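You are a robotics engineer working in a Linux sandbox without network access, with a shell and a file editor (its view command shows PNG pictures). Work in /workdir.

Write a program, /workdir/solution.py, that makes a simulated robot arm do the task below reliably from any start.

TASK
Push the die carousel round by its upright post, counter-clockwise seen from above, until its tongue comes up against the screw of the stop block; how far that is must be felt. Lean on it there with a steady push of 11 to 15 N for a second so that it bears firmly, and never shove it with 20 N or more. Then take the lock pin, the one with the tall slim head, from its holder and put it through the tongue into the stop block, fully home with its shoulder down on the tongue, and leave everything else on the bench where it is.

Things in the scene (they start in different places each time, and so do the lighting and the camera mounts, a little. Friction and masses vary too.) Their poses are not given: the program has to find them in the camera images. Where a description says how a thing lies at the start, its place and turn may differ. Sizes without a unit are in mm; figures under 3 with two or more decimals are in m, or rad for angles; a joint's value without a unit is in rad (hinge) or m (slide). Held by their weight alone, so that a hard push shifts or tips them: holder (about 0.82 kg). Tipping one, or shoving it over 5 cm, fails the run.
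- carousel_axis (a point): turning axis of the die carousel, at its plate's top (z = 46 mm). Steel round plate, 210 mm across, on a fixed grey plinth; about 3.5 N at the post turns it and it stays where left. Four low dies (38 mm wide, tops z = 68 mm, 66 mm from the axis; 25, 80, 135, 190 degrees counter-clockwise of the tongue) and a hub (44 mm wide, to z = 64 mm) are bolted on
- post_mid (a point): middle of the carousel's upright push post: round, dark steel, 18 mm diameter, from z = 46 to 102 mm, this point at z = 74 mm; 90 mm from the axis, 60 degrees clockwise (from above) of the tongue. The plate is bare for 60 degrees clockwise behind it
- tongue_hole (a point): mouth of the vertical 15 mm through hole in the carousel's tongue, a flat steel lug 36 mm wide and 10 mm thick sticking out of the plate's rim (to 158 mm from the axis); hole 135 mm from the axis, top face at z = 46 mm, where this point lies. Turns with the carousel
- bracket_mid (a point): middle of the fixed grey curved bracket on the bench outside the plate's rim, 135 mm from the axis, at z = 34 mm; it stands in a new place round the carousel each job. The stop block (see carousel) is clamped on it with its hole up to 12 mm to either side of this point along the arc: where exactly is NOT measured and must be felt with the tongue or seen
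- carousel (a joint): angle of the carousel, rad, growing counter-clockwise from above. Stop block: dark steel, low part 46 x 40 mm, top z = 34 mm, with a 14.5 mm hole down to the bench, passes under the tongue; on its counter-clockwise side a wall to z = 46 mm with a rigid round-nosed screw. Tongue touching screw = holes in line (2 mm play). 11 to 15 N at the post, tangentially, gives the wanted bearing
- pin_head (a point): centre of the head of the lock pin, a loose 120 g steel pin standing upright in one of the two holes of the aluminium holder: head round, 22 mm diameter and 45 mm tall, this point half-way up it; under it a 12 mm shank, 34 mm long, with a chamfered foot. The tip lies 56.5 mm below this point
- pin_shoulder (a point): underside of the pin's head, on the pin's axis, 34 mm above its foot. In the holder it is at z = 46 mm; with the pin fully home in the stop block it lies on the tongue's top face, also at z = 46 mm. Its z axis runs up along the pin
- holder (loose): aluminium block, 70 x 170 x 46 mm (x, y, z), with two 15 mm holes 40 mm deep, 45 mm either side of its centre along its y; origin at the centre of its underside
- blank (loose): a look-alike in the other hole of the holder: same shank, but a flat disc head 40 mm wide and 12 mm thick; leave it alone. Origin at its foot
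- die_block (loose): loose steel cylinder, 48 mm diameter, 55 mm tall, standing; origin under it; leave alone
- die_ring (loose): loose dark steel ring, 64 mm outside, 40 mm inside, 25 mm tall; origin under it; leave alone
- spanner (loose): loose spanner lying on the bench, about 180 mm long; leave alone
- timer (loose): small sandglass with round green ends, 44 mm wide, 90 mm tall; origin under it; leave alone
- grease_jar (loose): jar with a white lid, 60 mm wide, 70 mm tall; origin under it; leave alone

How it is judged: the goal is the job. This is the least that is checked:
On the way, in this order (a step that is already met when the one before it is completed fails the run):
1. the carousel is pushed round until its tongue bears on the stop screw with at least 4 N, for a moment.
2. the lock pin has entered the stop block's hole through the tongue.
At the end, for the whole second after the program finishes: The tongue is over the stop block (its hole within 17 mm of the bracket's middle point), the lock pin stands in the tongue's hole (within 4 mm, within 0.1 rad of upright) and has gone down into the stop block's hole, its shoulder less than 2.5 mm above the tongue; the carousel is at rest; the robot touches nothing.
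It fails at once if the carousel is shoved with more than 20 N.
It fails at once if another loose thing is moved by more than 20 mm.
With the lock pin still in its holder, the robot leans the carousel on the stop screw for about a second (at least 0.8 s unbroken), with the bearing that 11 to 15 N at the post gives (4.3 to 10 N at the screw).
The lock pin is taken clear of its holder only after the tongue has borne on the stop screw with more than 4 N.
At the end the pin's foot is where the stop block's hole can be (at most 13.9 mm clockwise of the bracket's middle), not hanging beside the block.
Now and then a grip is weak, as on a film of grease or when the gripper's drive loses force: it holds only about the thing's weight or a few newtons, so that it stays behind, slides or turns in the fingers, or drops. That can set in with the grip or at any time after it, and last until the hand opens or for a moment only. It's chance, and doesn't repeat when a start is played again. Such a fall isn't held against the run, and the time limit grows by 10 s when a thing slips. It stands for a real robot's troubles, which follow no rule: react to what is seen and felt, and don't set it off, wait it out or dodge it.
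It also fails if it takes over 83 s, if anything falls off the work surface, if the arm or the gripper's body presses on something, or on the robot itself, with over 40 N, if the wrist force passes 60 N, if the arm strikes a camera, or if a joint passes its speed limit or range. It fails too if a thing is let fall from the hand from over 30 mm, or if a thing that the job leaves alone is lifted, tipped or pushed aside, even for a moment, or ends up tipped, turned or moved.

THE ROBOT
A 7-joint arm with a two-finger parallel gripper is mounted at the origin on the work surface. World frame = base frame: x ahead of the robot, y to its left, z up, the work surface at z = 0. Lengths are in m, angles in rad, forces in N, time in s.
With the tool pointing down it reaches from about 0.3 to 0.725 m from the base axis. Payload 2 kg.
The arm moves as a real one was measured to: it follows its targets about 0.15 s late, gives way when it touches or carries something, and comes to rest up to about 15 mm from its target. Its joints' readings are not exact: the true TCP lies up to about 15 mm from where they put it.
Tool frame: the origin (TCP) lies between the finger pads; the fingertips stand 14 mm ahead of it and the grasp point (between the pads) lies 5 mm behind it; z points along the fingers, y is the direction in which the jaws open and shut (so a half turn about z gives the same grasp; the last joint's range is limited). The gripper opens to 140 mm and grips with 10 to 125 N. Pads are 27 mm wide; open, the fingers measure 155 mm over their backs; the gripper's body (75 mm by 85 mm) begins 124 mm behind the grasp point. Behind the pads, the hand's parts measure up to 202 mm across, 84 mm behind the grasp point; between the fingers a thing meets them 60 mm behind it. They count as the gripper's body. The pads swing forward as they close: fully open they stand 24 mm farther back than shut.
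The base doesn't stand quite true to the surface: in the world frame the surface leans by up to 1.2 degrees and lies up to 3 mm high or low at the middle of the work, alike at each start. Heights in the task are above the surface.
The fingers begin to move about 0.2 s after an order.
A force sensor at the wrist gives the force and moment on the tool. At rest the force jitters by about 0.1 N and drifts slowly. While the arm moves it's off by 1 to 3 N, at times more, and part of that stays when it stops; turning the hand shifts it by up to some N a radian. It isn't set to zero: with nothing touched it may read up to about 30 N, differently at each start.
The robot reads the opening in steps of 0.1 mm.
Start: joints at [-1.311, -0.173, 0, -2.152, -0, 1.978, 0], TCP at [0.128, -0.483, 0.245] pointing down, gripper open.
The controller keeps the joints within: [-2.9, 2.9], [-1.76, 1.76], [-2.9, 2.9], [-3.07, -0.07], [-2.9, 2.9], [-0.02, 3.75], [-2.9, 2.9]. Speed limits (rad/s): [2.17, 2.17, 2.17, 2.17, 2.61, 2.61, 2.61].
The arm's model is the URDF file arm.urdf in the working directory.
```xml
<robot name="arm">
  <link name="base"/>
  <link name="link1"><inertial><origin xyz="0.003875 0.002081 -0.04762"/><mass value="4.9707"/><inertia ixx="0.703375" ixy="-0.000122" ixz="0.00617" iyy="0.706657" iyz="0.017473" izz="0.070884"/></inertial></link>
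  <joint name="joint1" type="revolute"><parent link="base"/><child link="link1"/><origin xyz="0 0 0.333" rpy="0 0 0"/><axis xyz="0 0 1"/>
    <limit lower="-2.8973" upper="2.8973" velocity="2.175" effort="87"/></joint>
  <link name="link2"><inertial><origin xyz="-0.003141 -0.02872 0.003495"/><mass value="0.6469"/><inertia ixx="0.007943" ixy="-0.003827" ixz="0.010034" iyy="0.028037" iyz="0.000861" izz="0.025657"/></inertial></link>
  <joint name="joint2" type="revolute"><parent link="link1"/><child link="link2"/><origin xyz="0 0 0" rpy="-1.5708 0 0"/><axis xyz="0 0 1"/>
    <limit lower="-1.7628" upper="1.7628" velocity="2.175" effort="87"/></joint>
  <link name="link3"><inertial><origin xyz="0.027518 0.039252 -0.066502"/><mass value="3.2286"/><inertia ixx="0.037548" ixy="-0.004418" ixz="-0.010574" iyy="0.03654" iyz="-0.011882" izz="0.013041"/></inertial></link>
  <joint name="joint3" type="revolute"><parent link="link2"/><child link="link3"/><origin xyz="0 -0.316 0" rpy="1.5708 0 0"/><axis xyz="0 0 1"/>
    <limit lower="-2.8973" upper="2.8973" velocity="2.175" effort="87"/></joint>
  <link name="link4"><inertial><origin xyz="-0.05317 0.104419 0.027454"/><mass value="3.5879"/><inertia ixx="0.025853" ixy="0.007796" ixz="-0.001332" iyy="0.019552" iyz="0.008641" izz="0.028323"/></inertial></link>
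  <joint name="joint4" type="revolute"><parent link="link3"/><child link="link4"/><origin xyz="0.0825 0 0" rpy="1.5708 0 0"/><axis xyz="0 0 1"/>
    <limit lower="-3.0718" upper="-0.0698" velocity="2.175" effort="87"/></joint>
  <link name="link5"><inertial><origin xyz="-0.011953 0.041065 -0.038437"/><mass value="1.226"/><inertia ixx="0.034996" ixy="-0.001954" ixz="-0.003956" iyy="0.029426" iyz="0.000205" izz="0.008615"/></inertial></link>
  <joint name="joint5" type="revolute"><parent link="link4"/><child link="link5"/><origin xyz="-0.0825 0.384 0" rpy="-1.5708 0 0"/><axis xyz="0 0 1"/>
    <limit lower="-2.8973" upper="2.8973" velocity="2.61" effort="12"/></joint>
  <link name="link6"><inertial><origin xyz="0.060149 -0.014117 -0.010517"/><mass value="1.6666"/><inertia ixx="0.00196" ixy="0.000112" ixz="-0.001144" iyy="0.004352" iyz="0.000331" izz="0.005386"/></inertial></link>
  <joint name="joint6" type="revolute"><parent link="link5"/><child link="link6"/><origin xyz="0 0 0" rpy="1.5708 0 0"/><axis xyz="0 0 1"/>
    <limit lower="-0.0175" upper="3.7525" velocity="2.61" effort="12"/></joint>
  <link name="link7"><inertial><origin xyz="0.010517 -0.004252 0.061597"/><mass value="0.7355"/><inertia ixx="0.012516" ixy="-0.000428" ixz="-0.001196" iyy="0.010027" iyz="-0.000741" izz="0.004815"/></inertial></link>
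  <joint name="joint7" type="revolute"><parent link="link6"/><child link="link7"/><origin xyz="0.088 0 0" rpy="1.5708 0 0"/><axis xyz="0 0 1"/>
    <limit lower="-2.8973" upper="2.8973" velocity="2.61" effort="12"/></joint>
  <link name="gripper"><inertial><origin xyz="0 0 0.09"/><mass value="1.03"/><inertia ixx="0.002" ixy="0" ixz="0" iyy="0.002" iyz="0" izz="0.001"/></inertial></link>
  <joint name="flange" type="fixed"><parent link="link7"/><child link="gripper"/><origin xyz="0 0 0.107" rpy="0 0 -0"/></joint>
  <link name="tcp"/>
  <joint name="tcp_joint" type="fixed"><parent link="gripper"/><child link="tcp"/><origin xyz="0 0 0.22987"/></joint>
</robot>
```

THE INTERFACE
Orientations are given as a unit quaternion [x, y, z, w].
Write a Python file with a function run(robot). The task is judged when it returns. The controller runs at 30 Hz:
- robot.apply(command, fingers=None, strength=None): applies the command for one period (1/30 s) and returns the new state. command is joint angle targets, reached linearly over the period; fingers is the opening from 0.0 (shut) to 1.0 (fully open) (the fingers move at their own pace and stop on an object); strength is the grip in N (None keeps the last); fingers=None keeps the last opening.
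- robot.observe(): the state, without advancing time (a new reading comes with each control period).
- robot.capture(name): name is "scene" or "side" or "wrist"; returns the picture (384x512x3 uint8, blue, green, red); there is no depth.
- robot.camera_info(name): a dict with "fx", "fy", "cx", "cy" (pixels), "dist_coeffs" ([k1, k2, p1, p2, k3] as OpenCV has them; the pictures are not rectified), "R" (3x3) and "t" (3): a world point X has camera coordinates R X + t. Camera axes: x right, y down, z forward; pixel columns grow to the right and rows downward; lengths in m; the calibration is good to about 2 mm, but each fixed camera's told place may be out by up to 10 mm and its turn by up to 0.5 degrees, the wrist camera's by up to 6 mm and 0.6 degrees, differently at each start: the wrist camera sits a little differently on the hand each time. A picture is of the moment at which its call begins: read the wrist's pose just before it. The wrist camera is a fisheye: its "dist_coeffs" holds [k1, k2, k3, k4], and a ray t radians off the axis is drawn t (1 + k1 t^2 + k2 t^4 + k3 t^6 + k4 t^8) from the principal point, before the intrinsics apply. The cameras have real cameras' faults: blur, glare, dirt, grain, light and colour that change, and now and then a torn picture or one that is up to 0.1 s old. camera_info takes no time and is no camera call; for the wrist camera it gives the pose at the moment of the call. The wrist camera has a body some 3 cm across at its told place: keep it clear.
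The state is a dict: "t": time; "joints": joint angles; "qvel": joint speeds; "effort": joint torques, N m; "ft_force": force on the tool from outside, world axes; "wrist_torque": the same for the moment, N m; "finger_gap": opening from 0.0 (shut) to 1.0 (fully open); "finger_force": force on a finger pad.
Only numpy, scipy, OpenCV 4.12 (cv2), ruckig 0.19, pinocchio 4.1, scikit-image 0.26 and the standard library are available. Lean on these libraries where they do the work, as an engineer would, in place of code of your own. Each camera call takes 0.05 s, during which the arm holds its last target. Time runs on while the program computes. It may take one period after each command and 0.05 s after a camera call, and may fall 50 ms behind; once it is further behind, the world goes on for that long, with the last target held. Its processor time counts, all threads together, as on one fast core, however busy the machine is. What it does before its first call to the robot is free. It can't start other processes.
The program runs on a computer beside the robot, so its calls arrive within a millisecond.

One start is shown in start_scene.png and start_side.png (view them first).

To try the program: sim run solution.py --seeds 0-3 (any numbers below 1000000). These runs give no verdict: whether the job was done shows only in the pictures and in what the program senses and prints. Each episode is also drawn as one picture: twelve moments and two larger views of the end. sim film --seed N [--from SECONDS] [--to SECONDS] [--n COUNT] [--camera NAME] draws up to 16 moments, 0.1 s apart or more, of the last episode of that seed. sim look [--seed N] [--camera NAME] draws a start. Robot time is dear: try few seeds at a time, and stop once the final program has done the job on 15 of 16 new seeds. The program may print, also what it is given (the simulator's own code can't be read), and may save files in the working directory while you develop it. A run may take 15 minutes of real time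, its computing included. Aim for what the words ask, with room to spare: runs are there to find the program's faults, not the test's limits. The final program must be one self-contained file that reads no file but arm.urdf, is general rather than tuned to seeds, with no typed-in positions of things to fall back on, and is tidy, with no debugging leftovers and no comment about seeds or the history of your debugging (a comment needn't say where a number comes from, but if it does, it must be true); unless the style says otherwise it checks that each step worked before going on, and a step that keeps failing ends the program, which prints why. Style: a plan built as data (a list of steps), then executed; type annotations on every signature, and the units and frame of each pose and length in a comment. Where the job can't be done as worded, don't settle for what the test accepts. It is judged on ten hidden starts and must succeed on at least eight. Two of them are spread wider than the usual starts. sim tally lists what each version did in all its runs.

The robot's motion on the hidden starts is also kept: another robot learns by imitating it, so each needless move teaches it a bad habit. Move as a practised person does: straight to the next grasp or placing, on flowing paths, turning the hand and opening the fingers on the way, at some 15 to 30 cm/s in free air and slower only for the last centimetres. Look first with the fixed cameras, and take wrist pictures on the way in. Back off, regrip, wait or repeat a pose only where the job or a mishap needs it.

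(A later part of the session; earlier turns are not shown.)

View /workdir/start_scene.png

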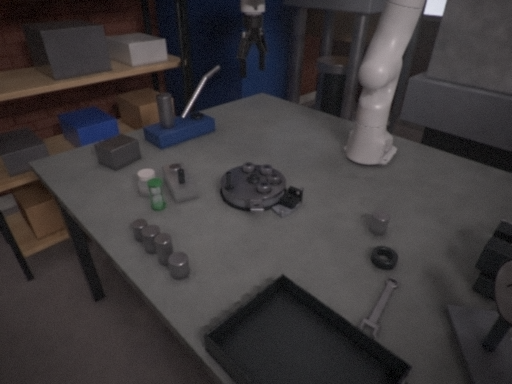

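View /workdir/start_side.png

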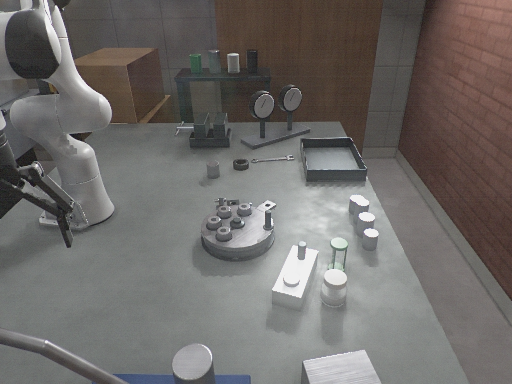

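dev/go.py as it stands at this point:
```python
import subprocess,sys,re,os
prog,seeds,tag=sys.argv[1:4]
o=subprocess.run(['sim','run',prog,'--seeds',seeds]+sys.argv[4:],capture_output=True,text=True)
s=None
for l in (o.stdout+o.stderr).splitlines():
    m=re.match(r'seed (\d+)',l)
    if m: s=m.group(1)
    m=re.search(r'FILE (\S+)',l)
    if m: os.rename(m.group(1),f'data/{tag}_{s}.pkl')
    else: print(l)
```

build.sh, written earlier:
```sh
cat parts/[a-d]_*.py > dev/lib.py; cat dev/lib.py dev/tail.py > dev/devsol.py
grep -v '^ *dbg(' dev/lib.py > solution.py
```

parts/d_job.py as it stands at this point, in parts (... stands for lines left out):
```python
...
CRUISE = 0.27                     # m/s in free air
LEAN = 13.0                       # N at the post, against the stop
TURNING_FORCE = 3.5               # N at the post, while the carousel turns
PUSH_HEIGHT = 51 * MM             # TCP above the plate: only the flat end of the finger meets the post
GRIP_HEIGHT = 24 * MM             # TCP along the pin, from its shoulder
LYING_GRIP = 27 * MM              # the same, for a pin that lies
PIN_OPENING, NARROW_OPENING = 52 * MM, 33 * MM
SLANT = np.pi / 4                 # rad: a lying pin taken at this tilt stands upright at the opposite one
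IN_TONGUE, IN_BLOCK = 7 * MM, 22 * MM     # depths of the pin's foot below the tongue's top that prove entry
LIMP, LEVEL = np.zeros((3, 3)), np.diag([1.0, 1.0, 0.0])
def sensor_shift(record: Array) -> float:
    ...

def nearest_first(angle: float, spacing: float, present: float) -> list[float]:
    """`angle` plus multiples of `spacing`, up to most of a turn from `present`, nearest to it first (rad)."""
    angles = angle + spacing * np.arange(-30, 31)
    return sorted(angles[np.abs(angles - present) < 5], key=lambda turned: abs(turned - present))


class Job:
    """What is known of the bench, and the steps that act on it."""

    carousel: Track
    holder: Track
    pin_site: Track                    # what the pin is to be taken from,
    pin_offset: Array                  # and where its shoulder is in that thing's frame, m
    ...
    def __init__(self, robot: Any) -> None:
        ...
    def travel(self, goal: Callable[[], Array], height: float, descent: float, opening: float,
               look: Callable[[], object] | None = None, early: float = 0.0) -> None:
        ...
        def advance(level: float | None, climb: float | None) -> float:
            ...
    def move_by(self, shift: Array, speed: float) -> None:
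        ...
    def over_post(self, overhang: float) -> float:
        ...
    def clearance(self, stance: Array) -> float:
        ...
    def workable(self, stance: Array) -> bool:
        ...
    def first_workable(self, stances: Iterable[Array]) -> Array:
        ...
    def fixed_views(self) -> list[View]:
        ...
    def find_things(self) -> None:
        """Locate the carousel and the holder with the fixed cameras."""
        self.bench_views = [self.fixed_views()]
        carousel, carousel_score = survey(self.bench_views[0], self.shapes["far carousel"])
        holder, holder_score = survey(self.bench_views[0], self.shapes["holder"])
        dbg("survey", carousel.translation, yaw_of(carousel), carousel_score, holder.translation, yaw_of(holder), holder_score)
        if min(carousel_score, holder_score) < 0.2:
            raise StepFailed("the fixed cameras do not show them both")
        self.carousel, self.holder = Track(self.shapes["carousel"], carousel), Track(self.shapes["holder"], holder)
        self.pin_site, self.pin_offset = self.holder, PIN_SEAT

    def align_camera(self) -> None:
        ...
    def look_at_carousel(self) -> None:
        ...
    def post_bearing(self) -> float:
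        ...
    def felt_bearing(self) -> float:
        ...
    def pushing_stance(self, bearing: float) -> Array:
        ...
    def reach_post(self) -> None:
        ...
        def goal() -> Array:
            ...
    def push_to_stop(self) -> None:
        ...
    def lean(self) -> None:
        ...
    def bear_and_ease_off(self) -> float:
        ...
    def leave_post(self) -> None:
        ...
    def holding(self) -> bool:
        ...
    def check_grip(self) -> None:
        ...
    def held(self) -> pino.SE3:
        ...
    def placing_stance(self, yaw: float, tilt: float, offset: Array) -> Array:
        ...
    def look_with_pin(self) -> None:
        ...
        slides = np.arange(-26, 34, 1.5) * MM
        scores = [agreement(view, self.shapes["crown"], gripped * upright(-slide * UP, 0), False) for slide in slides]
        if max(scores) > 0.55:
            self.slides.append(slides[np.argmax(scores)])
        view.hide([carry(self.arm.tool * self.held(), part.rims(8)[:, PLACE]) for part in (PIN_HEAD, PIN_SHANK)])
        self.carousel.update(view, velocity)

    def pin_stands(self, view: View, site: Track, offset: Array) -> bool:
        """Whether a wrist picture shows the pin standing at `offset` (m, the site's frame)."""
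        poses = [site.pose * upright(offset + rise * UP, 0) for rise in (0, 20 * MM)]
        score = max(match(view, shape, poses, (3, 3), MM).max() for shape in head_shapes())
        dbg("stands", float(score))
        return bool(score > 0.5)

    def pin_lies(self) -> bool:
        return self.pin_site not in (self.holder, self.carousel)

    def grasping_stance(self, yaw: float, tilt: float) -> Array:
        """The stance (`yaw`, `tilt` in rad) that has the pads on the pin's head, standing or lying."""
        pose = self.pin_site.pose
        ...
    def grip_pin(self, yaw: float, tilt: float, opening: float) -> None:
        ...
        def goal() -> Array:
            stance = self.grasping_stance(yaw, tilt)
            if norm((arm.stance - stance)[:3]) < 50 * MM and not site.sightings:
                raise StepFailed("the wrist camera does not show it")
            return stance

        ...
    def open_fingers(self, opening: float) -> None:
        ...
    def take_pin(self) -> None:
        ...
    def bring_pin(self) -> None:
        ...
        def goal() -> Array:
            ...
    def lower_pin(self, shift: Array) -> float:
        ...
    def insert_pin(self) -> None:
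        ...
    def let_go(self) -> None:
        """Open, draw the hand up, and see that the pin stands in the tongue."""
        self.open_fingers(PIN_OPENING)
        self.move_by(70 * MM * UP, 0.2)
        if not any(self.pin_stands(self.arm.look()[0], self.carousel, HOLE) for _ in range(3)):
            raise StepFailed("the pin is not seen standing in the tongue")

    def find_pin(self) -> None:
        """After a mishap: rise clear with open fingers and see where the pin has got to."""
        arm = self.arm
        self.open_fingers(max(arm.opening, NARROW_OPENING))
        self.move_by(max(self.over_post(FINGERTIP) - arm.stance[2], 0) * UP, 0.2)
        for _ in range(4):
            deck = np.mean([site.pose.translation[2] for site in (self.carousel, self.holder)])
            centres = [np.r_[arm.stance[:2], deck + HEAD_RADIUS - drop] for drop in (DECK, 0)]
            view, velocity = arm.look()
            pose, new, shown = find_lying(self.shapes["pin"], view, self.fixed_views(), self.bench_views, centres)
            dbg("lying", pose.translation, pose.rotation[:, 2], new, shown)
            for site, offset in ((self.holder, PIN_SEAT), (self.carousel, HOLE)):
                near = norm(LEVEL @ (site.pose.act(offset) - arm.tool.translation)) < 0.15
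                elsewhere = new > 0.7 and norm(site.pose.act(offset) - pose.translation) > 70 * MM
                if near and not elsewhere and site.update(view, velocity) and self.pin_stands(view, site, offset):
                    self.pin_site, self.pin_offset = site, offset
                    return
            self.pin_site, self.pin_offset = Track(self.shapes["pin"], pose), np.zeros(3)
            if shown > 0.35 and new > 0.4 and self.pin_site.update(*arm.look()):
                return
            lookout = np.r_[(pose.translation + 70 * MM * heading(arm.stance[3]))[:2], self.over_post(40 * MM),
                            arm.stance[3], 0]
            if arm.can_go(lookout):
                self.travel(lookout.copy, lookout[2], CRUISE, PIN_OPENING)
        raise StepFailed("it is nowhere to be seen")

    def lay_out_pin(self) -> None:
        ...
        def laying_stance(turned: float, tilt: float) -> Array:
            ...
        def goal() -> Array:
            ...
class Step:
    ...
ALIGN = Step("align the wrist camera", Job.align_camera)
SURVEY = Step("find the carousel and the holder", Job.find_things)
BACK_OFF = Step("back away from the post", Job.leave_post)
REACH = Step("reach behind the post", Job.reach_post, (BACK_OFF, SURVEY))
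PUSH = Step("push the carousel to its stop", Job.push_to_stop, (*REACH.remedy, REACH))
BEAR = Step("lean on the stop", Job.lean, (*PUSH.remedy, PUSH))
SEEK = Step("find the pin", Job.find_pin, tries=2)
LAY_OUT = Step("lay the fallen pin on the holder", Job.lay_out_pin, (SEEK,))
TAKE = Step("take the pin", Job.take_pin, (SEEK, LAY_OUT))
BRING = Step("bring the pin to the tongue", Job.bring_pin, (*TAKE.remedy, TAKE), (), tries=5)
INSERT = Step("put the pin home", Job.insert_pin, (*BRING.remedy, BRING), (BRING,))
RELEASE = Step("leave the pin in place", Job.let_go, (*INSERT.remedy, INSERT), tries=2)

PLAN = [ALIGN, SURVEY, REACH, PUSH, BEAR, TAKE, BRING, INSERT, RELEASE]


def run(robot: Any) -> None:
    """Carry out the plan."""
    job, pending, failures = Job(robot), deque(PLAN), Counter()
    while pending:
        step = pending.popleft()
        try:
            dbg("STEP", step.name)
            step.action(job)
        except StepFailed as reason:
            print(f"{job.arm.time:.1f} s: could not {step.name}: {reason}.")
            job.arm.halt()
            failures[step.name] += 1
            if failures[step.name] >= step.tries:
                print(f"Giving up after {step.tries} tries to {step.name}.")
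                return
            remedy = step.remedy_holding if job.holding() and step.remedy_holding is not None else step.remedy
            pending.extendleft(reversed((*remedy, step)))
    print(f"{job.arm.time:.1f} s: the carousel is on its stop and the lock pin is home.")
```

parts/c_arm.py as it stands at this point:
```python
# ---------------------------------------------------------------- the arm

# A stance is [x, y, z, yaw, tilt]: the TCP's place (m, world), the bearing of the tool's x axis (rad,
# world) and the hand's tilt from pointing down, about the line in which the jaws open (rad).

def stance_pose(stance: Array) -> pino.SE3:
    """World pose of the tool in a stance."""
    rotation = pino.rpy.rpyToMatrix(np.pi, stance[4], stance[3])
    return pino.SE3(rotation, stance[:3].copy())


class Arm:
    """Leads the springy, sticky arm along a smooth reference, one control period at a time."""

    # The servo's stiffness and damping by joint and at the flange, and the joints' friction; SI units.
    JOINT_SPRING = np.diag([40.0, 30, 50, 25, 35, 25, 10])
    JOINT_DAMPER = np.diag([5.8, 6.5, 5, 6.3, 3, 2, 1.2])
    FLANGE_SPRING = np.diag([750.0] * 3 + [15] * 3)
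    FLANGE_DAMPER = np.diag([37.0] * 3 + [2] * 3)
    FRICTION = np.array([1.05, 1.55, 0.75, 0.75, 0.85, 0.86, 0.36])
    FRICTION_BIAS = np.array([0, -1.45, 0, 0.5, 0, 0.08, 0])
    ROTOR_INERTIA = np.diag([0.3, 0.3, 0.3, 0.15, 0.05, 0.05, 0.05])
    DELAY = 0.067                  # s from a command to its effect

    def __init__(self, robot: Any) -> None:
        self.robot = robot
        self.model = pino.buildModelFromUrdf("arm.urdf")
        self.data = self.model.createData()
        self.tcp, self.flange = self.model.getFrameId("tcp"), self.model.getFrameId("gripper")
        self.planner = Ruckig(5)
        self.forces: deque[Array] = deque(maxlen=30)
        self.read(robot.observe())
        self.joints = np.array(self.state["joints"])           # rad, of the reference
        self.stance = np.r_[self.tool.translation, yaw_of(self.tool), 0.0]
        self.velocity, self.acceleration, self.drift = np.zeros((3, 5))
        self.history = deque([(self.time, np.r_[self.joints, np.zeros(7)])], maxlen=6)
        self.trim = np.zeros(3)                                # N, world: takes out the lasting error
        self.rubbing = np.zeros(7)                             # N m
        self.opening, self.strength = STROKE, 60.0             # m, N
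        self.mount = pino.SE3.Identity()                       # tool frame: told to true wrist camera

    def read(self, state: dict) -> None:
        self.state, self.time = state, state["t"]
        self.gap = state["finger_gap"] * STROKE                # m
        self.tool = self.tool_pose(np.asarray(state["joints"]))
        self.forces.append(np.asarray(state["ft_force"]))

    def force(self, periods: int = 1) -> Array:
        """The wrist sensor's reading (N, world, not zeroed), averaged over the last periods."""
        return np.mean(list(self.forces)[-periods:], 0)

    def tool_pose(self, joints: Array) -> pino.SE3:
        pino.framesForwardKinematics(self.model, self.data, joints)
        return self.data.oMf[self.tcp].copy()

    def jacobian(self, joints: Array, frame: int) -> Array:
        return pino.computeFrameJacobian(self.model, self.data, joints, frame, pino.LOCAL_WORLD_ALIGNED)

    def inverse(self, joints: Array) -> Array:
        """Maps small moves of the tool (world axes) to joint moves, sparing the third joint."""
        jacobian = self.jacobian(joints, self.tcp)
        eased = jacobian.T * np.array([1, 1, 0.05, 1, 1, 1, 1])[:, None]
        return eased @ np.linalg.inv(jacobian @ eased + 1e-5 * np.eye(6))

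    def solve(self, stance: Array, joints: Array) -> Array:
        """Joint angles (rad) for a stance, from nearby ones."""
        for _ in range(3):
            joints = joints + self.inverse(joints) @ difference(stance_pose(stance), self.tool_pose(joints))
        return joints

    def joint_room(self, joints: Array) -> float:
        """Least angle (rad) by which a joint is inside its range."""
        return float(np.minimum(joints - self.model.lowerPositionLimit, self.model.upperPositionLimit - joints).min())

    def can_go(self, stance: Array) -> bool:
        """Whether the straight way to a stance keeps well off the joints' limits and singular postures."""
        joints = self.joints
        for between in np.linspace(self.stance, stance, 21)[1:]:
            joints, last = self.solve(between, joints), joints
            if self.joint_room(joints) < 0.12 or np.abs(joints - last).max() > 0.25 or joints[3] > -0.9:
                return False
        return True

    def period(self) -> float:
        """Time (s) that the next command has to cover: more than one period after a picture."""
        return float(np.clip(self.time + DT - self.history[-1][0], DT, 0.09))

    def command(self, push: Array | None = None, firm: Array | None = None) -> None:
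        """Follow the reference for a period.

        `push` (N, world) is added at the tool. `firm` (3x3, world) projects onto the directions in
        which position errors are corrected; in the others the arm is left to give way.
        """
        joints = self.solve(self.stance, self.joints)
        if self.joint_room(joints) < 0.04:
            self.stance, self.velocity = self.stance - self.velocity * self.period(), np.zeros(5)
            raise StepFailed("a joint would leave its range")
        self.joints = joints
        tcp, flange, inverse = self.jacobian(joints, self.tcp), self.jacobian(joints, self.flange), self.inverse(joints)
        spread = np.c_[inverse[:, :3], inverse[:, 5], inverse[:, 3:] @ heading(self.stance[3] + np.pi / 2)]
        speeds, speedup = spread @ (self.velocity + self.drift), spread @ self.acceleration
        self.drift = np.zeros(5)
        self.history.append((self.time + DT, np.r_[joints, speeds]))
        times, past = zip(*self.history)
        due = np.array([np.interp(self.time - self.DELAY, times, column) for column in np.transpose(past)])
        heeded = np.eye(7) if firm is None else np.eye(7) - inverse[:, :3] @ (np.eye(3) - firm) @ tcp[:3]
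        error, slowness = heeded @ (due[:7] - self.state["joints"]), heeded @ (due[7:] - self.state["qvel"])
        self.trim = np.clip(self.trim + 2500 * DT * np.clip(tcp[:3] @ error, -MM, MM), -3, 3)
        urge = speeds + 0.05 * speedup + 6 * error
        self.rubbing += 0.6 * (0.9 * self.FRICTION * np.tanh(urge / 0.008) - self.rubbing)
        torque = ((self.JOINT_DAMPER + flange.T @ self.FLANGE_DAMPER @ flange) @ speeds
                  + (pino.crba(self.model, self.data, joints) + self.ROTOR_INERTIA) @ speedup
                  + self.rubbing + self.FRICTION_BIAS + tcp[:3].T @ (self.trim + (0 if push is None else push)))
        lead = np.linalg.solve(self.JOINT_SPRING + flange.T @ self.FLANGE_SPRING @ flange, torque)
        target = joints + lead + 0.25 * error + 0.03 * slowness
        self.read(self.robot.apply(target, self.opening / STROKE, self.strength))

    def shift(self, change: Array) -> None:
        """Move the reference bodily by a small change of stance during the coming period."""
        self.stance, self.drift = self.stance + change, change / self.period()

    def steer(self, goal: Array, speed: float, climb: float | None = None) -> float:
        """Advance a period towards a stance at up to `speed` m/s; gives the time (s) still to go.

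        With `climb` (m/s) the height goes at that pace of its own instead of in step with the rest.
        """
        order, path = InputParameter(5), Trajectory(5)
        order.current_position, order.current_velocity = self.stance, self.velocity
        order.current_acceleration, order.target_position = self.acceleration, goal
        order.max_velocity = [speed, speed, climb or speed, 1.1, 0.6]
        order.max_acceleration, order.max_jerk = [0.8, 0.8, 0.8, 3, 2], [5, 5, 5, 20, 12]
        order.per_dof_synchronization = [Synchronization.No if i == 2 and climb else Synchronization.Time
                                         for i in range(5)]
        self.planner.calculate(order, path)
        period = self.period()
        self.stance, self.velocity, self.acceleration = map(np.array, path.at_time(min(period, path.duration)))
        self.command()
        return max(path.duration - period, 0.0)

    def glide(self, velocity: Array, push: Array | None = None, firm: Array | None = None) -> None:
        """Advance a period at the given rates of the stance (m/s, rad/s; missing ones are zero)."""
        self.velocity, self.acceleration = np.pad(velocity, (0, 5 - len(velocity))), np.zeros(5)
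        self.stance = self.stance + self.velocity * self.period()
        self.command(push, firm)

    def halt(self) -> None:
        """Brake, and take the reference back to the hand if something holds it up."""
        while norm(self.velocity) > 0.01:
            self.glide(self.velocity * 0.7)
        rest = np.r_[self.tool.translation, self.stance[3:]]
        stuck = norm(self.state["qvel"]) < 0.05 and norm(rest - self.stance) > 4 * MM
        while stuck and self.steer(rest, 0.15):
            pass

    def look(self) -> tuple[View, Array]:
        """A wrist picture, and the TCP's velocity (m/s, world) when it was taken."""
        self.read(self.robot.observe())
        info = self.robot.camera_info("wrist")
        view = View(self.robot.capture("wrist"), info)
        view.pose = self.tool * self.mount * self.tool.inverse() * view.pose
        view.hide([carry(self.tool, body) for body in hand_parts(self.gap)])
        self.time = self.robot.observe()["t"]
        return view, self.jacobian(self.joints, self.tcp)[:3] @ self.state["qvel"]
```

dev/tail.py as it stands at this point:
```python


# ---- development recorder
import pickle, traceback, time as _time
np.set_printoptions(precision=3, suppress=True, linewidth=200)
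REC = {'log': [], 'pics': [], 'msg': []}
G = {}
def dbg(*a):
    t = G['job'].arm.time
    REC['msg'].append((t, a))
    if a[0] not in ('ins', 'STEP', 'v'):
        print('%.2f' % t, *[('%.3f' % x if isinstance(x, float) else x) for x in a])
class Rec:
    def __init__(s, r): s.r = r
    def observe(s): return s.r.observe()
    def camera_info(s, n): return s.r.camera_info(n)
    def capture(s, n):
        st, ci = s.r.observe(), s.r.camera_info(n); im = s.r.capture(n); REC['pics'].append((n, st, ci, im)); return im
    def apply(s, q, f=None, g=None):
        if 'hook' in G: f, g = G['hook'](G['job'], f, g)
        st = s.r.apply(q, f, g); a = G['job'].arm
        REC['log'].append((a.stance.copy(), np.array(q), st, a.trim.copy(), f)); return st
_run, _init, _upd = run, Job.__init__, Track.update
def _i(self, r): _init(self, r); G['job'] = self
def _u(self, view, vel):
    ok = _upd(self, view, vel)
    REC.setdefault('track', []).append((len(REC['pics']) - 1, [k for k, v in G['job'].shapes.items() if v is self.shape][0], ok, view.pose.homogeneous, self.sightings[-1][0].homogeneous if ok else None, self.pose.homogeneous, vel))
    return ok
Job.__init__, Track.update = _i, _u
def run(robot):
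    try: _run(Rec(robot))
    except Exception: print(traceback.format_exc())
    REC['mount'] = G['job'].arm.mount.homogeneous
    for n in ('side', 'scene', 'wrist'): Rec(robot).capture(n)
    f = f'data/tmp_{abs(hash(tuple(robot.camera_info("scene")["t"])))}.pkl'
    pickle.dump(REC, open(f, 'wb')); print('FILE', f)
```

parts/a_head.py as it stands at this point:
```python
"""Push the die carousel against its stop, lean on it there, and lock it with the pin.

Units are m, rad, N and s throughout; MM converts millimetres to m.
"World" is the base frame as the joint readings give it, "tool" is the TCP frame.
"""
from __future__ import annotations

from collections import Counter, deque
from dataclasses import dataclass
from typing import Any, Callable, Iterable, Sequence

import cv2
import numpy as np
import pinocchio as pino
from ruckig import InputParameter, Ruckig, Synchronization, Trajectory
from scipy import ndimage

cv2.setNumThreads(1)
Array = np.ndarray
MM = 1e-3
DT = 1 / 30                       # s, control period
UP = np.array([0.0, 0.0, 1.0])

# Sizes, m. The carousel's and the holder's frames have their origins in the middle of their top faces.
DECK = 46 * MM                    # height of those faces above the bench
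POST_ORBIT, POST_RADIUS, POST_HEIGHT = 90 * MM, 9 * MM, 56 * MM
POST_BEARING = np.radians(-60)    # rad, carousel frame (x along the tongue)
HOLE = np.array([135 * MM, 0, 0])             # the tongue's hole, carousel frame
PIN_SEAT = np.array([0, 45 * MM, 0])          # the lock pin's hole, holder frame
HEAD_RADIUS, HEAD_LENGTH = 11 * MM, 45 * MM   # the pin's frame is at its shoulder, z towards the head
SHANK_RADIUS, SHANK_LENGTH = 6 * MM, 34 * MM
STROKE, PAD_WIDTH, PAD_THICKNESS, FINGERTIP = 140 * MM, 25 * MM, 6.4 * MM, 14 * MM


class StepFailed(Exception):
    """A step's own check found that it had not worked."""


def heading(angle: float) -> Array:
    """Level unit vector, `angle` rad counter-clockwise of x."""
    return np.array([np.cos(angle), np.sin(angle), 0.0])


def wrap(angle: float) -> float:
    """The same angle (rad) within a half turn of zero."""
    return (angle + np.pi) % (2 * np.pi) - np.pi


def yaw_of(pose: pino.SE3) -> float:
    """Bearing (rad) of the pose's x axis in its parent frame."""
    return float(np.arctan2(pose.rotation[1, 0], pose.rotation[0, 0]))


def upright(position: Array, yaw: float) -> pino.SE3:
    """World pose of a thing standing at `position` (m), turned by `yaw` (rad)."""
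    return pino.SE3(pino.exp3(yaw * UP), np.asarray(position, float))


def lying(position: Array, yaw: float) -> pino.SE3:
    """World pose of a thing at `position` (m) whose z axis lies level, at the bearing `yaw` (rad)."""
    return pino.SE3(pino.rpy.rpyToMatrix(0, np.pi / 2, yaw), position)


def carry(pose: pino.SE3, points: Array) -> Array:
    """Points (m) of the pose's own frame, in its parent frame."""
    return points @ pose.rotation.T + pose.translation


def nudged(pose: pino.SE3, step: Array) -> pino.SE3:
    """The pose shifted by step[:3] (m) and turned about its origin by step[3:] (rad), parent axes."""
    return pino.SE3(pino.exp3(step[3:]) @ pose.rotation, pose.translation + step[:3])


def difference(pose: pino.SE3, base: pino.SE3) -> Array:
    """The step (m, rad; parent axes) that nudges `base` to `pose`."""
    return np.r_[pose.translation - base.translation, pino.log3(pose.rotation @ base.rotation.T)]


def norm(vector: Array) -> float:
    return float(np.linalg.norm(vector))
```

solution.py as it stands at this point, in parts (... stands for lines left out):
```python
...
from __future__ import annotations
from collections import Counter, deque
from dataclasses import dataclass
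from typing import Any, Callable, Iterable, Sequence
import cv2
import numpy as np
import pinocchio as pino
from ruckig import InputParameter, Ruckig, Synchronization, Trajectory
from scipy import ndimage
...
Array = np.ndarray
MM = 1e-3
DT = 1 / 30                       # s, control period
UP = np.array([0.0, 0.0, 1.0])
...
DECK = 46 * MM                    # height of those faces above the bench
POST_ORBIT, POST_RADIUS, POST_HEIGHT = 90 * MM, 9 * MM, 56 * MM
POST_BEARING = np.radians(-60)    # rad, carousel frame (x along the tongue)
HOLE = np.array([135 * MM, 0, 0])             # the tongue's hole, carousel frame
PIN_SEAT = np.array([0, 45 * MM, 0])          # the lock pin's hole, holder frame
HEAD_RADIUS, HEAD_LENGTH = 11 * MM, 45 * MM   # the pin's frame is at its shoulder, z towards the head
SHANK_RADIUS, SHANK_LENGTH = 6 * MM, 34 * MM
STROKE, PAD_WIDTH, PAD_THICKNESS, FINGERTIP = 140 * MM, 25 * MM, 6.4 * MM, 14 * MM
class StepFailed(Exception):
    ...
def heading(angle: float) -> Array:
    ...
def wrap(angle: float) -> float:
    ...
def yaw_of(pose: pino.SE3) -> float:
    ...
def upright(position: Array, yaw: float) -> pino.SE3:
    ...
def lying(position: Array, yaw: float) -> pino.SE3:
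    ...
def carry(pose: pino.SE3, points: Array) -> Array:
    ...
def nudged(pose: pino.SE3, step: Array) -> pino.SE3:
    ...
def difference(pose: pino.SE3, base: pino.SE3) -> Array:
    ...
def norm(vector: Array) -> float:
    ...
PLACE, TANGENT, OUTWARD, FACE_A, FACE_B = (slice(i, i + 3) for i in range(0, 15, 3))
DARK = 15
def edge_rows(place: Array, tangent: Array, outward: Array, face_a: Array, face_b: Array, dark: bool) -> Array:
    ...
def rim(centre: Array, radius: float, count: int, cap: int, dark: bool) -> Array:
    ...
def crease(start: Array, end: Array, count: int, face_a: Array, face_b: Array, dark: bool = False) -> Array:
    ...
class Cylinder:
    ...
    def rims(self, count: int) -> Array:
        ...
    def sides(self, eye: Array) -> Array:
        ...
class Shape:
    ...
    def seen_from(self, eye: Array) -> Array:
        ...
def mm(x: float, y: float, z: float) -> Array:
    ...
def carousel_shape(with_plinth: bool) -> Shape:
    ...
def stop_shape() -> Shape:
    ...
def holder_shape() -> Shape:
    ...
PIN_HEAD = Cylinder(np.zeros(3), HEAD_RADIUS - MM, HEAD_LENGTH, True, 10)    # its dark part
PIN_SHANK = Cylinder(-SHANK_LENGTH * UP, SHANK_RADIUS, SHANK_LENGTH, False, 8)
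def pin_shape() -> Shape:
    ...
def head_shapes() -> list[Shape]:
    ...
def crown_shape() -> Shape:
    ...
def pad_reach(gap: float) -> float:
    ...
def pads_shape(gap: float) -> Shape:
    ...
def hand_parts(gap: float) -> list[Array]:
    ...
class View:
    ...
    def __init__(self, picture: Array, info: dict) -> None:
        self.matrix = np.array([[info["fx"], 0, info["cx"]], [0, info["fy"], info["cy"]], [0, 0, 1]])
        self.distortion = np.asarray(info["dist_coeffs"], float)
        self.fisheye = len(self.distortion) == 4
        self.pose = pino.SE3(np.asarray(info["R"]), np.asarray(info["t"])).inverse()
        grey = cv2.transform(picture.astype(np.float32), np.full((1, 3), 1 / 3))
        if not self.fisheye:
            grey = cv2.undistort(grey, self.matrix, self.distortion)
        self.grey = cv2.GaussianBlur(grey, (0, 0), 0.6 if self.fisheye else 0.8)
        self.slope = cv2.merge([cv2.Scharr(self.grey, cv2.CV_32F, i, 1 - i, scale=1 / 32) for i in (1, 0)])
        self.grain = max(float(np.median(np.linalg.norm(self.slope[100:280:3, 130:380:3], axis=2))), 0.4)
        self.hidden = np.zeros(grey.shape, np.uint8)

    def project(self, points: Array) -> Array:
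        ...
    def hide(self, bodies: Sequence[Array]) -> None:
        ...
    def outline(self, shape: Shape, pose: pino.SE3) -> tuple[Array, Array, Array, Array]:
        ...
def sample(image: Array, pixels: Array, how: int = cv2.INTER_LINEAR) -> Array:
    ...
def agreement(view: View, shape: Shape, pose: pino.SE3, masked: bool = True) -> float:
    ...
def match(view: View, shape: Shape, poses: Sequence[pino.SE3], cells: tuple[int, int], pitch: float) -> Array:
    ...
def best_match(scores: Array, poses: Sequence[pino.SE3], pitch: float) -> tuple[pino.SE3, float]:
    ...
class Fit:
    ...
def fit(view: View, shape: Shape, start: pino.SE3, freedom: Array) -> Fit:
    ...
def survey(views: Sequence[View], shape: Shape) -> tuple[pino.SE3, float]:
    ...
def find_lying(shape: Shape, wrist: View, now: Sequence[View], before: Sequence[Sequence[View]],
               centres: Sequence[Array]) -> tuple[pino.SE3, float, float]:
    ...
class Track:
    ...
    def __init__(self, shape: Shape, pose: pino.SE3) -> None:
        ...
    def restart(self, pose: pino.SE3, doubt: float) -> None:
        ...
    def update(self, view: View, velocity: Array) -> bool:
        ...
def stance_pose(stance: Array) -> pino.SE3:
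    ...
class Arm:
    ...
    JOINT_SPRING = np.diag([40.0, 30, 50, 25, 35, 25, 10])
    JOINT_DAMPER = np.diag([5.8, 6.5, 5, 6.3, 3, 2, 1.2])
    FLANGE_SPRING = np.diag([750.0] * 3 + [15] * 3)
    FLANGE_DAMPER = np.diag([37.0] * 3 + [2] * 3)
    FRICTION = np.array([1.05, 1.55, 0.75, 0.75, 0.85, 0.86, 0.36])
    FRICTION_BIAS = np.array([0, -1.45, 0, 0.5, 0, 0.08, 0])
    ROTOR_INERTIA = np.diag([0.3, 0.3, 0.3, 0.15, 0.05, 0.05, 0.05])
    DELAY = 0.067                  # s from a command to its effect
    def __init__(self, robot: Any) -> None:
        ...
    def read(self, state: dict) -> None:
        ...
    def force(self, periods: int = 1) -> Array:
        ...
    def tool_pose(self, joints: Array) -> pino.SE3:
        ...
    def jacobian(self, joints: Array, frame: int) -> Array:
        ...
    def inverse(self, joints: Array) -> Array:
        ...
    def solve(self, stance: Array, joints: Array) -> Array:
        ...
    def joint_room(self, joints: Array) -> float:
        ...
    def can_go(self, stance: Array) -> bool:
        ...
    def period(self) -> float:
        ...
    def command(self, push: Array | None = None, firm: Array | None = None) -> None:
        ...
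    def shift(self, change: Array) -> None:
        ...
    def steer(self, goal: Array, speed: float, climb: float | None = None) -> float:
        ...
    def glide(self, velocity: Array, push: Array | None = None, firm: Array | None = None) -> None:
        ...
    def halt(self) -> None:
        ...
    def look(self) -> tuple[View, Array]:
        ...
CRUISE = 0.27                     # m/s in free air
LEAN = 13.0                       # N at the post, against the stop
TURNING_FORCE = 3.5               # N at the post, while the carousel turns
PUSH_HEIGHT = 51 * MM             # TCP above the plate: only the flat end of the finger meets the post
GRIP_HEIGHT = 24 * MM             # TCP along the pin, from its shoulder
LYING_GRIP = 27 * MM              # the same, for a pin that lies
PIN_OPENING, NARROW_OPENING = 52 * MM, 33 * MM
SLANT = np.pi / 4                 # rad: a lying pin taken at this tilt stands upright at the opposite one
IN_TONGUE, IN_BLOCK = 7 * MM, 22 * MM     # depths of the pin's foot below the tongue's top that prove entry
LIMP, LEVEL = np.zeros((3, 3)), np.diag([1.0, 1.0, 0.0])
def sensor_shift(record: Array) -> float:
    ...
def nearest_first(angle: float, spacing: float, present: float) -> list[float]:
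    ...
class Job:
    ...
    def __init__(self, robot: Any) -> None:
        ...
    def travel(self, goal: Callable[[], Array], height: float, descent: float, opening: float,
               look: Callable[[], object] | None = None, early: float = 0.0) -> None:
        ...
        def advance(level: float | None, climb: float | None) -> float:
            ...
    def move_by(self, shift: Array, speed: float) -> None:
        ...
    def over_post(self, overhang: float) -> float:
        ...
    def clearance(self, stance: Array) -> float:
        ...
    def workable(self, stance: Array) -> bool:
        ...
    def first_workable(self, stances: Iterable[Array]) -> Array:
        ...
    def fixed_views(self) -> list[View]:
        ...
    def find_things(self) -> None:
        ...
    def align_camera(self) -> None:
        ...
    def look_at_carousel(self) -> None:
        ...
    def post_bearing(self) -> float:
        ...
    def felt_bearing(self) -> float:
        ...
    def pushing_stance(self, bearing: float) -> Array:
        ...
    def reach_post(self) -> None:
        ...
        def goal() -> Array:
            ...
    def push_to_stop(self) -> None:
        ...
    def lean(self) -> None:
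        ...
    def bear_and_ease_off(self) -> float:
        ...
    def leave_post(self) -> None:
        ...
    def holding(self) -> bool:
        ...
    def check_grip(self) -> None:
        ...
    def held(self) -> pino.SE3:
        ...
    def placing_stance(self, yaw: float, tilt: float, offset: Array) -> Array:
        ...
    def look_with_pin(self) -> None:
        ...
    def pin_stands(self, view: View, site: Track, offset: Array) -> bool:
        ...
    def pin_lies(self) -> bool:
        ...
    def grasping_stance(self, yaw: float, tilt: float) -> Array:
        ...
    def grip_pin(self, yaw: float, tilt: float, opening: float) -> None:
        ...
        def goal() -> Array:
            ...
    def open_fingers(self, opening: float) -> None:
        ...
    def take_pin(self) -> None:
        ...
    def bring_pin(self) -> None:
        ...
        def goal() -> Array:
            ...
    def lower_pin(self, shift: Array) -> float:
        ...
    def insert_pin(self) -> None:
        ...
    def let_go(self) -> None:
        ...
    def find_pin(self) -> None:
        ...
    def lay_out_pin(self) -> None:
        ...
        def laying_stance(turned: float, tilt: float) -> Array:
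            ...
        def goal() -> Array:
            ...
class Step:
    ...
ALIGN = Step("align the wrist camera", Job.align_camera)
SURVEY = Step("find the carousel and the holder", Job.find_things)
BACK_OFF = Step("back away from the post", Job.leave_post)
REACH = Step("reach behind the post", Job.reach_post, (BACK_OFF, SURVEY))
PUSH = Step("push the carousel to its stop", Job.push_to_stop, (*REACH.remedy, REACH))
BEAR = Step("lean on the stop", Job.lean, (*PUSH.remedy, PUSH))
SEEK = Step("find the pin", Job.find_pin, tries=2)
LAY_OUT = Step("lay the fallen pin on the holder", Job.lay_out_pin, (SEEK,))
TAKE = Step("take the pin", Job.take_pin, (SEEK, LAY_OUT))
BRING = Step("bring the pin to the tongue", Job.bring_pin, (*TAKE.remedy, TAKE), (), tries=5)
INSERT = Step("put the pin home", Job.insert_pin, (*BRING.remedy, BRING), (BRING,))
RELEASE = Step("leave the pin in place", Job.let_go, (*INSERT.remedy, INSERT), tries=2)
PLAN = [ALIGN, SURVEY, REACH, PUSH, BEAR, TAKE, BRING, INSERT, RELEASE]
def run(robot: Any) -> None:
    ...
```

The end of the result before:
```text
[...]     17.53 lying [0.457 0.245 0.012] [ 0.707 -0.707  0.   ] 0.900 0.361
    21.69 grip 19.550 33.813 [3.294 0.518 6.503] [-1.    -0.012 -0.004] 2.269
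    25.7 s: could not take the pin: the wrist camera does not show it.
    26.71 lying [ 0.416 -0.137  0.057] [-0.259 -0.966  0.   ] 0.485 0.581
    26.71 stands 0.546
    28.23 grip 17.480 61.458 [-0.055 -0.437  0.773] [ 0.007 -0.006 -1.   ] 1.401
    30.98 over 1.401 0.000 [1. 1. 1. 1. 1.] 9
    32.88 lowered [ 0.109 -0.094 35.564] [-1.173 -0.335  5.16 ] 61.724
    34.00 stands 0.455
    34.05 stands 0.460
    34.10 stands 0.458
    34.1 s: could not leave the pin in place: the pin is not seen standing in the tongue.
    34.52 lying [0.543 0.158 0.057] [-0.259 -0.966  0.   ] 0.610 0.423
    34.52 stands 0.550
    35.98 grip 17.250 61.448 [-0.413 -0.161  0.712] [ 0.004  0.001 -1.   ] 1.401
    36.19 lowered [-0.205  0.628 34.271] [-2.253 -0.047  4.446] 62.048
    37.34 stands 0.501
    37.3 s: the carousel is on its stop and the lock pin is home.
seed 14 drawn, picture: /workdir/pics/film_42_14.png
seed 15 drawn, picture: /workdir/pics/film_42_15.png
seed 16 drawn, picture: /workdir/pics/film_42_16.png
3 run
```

```bash
cd /workdir; python3 - <<'E'
def between(s,a,b,new): i=s.index(a);j=s.index(b,i) if b else len(s);return s[:i]+new+s[j:]
def rep(s,a,b): assert a in s,a; return s.replace(a,b)
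p='parts/d_job.py';s=open(p).read()
s=between(s,"    def pin_stands","    def pin_lies","")
s=rep(s,"class Job:",'''def standing_score(view: View, seat: pino.SE3) -> float:
    """How well a wrist picture shows the pin standing in the hole at `seat` (world); at most 1."""
    poses = [seat * upright(rise * UP, 0) for rise in (0, 20 * MM)]
    dbg("stands", *[float(match(view, shape, poses, (3, 3), MM).max()) for shape in head_shapes()])
    return float(max(match(view, shape, poses, (3, 3), MM).max() for shape in head_shapes()))


class Job:''')
s=rep(s,"        if not any(self.pin_stands(self.arm.look()[0], self.carousel, HOLE) for _ in range(3)):","        seat = self.carousel.pose * upright(HOLE, 0)\n        if not any(standing_score(self.arm.look()[0], seat) > 0.53 for _ in range(3)):")
s=between(s,"            for site, offset in ((self.holder, PIN_SEAT)","            lookout =",'''            for site, offset in self.seats:
                near = norm(LEVEL @ (site.pose.act(offset) - arm.tool.translation)) < 0.15
                elsewhere = new > 0.7 and norm(site.pose.act(offset) - pose.translation) > 70 * MM
                if (near and not elsewhere and site.update(view, velocity)
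                        and standing_score(view, site.pose * upright(offset, 0)) > max(0.53, shown)):
                    self.pin_site, self.pin_offset = site, offset
                    return
            self.pin_site, self.pin_offset = Track(self.shapes["pin"], pose), np.zeros(3)
            if shown > 0.3 and new > 0.35 and shown + new > 0.9 and self.pin_site.update(*arm.look()):
                self.seats = [(self.carousel, HOLE)]
                return
''')
s=rep(s,"        self.pin_site, self.pin_offset = self.holder, PIN_SEAT\n","        self.seats = [(self.holder, PIN_SEAT), (self.carousel, HOLE)]\n        self.pin_site, self.pin_offset = self.seats[0]\n")
s=rep(s,"    pin_site: Track  ","    seats: list[tuple[Track, Array]]   # holes the pin may stand in: m, in each thing's frame\n    pin_site: Track  ")
s=rep(s,"            if norm((arm.stance - stance)[:3]) < 50 * MM and not site.sightings:","            if norm((arm.stance - stance)[:3]) < 55 * MM and arm.velocity[2] < -0.02 and not site.sightings:")
s=rep(s,"Job.let_go, (*INSERT.remedy, INSERT), tries=2)","Job.let_go, tries=1)")
s=rep(s,'''f"Giving up after {step.tries} tries to {step.name}."''','''"No tries are left for this step: giving up."''')
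open(p,'w').write(s)
p='parts/c_arm.py';s=open(p).read()
s=between(s,"        order.current_position,","        order.max_velocity",'''        order.current_position, order.target_position = (self.stance - goal).round(7), np.zeros(5)
        order.current_velocity, order.current_acceleration = self.velocity.round(7), self.acceleration.round(7)
''')
s=rep(s,"        self.planner.calculate(order, path)\n",'''        try:
            self.planner.calculate(order, path)
        except RuckigError:                                    # the axes cannot be kept in step from here
            order.per_dof_synchronization = [Synchronization.No] * 5
            self.planner.calculate(order, path)
''')
s=rep(s,"        self.stance, self.velocity, self.acceleration = map(np.array, path.at_time(min(period, path.duration)))\n","        offset, self.velocity, self.acceleration = map(np.array, path.at_time(min(period, path.duration)))\n        self.stance = goal + offset\n")
s=rep(s,"""        order.current_position, order.target_position = (self.stance - goal).round(7), np.zeros(5)
        order.current_velocity, order.current_acceleration = self.velocity.round(7), self.acceleration.round(7)
""","""        now = np.array([self.stance - goal, self.velocity, self.acceleration])
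        order.current_position, order.current_velocity, order.current_acceleration = now * (np.abs(now) > 1e-9)
        order.target_position = np.zeros(5)
""")
open(p,'w').write(s)
p='dev/tail.py';s=open(p).read()
s=rep(s,"    pickle.dump(REC","    REC['pics'] = [(n, st, ci, np.rint(im.mean(2)).astype(np.uint8)) for n, st, ci, im in REC['pics']]\n    pickle.dump(REC")
open(p,'w').write(s)
E
sed -i 's/Ruckig, Synchronization/Ruckig, RuckigError, Synchronization/' parts/a_head.py
cat >> dev/build.sh <<'E'
sed -i 's/grey = cv2.transform(picture.astype(np.float32), np.full((1, 3), 1 \/ 3))/grey = np.atleast_3d(picture).mean(2).astype(np.float32)/' dev/lib.py; echo 'def dbg(*a): pass' >> dev/lib.py
E
sh dev/build.sh; wc -l parts/*; rm data/tmp*; python3 dev/go.py dev/injsol.py 14-16 r | grep -vE "mount|stop \[|survey|printed|felt|lean"
```

```text
   82 parts/a_head.py
  404 parts/b_vision.py
  171 parts/c_arm.py
  560 parts/d_job.py
 1217 total
seed 14: ran (42.72 s, 3.02 s of it while the program computed)
  peaks (forces smoothed over 0.04 s; joint_speed as a share of its limit): {'wrist_N': 13.59, 'joint_speed': 0.52}
    MODE drop 1.9140787735370113
    11.92 grip 19.320 59.152 [-0.547 -0.177  0.846] [ 0.028  0.002 -1.   ] 0.822
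    14.4 s: could not bring the pin to the tongue: it slipped out of the fingers.
    15.28 lying [0.568 0.079 0.056] [-0.966  0.259  0.   ] 0.760 0.290
    16.63 lying [0.564 0.067 0.056] [-0.866  0.5    0.   ] 0.640 0.354
    17.52 lying [0.559 0.07  0.056] [-0.866  0.5    0.   ] 0.638 0.357
    18.29 lying [0.579 0.089 0.056] [-0.966  0.259  0.   ] 0.668 0.287
    18.29 stands 0.203 0.038
    19.0 s: could not find the pin: it is nowhere to be seen.
    19.18 lying [0.579 0.089 0.056] [-0.966  0.259  0.   ] 0.669 0.332
    22.27 grip 19.665 34.850 [ 3.268 -0.007  6.904] [-1.    -0.002  0.   ] -0.160
    26.2 s: could not take the pin: the arm cannot get the hand there.
    27.16 lying [ 0.665 -0.306  0.056] [-0.866 -0.5    0.   ] 0.852 0.468
    29.29 grip 19.665 38.212 [ 2.668 -2.478  8.559] [-1.     0.011 -0.002] 0.594
    33.5 s: could not take the pin: the arm cannot get the hand there.
    34.48 lying [ 0.649 -0.34   0.055] [-0.259  0.966  0.   ] 0.585 0.569
    36.71 grip 19.665 39.805 [ 1.055 -0.088 11.321] [-1.    -0.002 -0.006] -1.355
    40.9 s: could not take the pin: the arm cannot get the hand there.
    No tries are left for this step: giving up.
seed 15: ran (59.13 s, 1.13 s of it while the program computed)
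  peaks (forces smoothed over 0.04 s; joint_speed as a share of its limit): {'wrist_N': 13.86, 'joint_speed': 0.48}
    MODE drop 1.2062995851101599
    11.44 grip 19.205 59.094 [-0.293 -0.212  0.589] [-0.009 -0.016 -1.   ] -0.172
    13.3 s: could not bring the pin to the tongue: it slipped out of the fingers.
    14.11 lying [ 0.573 -0.066  0.012] [0.259 0.966 0.   ] 0.790 0.443
    18.34 grip 19.550 34.368 [-2.868  0.525  6.721] [ 1.    -0.03  -0.001] 1.257
    25.51 grip 18.055 60.559 [ 9.843 -2.487 13.622] [ 0.707 -0.014 -0.707] 1.241
    29.54 over 1.241 -0.785 [10. 10. 10. 10. 10.] 8
    37.54 lowered [-5.002 -1.329 13.731] [0.423 0.23  2.116] 59.313
    37.5 s: could not put the pin home: it went through the tongue but not into the block.
    39.38 over 1.241 -0.785 [10. 10. 10. 10. 10. 10. 10. 10. 10.] 12
    47.38 lowered [-5.781 -0.642 13.655] [-0.071  0.003  1.49 ] 59.178
    47.4 s: could not put the pin home: it went through the tongue but not into the block.
    49.27 over 1.241 -0.785 [10. 10. 10. 10. 10. 10. 10. 10. 10. 10. 10. 10. 10.] 16
    57.27 lowered [-3.823 -0.388 13.825] [0.042 0.064 1.821] 59.271
    57.3 s: could not put the pin home: it went through the tongue but not into the block.
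    No tries are left for this step: giving up.
seed 16: ran (42.92 s, 1.48 s of it while the program computed)
  peaks (forces smoothed over 0.04 s; joint_speed as a share of its limit): {'wrist_N': 13.46, 'joint_speed': 0.55}
    MODE drop 1.5866201728531186
    12.12 grip 19.320 58.709 [-0.67  -0.359  0.853] [ 0.004 -0.005 -1.   ] 0.978
    14.3 s: could not bring the pin to the tongue: it slipped out of the fingers.
    15.43 lying [0.622 0.192 0.012] [0.707 0.707 0.   ] 0.761 0.110
    16.82 lying [0.661 0.218 0.012] [-0.707 -0.707  0.   ] 0.770 0.500
    20.11 grip 19.665 38.309 [ 2.53  -2.485  8.295] [-1.    -0.013  0.   ] 0.758
    29.51 grip 17.480 59.316 [ 6.696  0.47  10.294] [ 0.707 -0.085 -0.702] -2.541
    33.62 over -2.041 -0.789 [4.  4.  4.  4.  4.  4.  4.  5.5 5.5 5.5 5.5] 14
    34.52 lowered [-0.733  0.14  -2.503] [0.227 0.677 3.311] 59.234
    36.08 lowered [2.645 4.523 0.96 ] [0.414 0.554 3.044] 59.295
    37.79 lowered [-1.8   -3.023  0.681] [ 0.131 -0.535  3.3  ] 59.443
    39.94 lowered [-3.356 -3.941 34.487] [0.041 2.47  5.51 ] 59.306
    41.12 stands 0.635 0.513
    41.1 s: the carousel is on its stop and the lock pin is home.
seed 14 drawn, picture: /workdir/pics/film_45_14.png
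seed 15 drawn, picture: /workdir/pics/film_45_15.png
seed 16 drawn, picture: /workdir/pics/film_45_16.png
3 run
```

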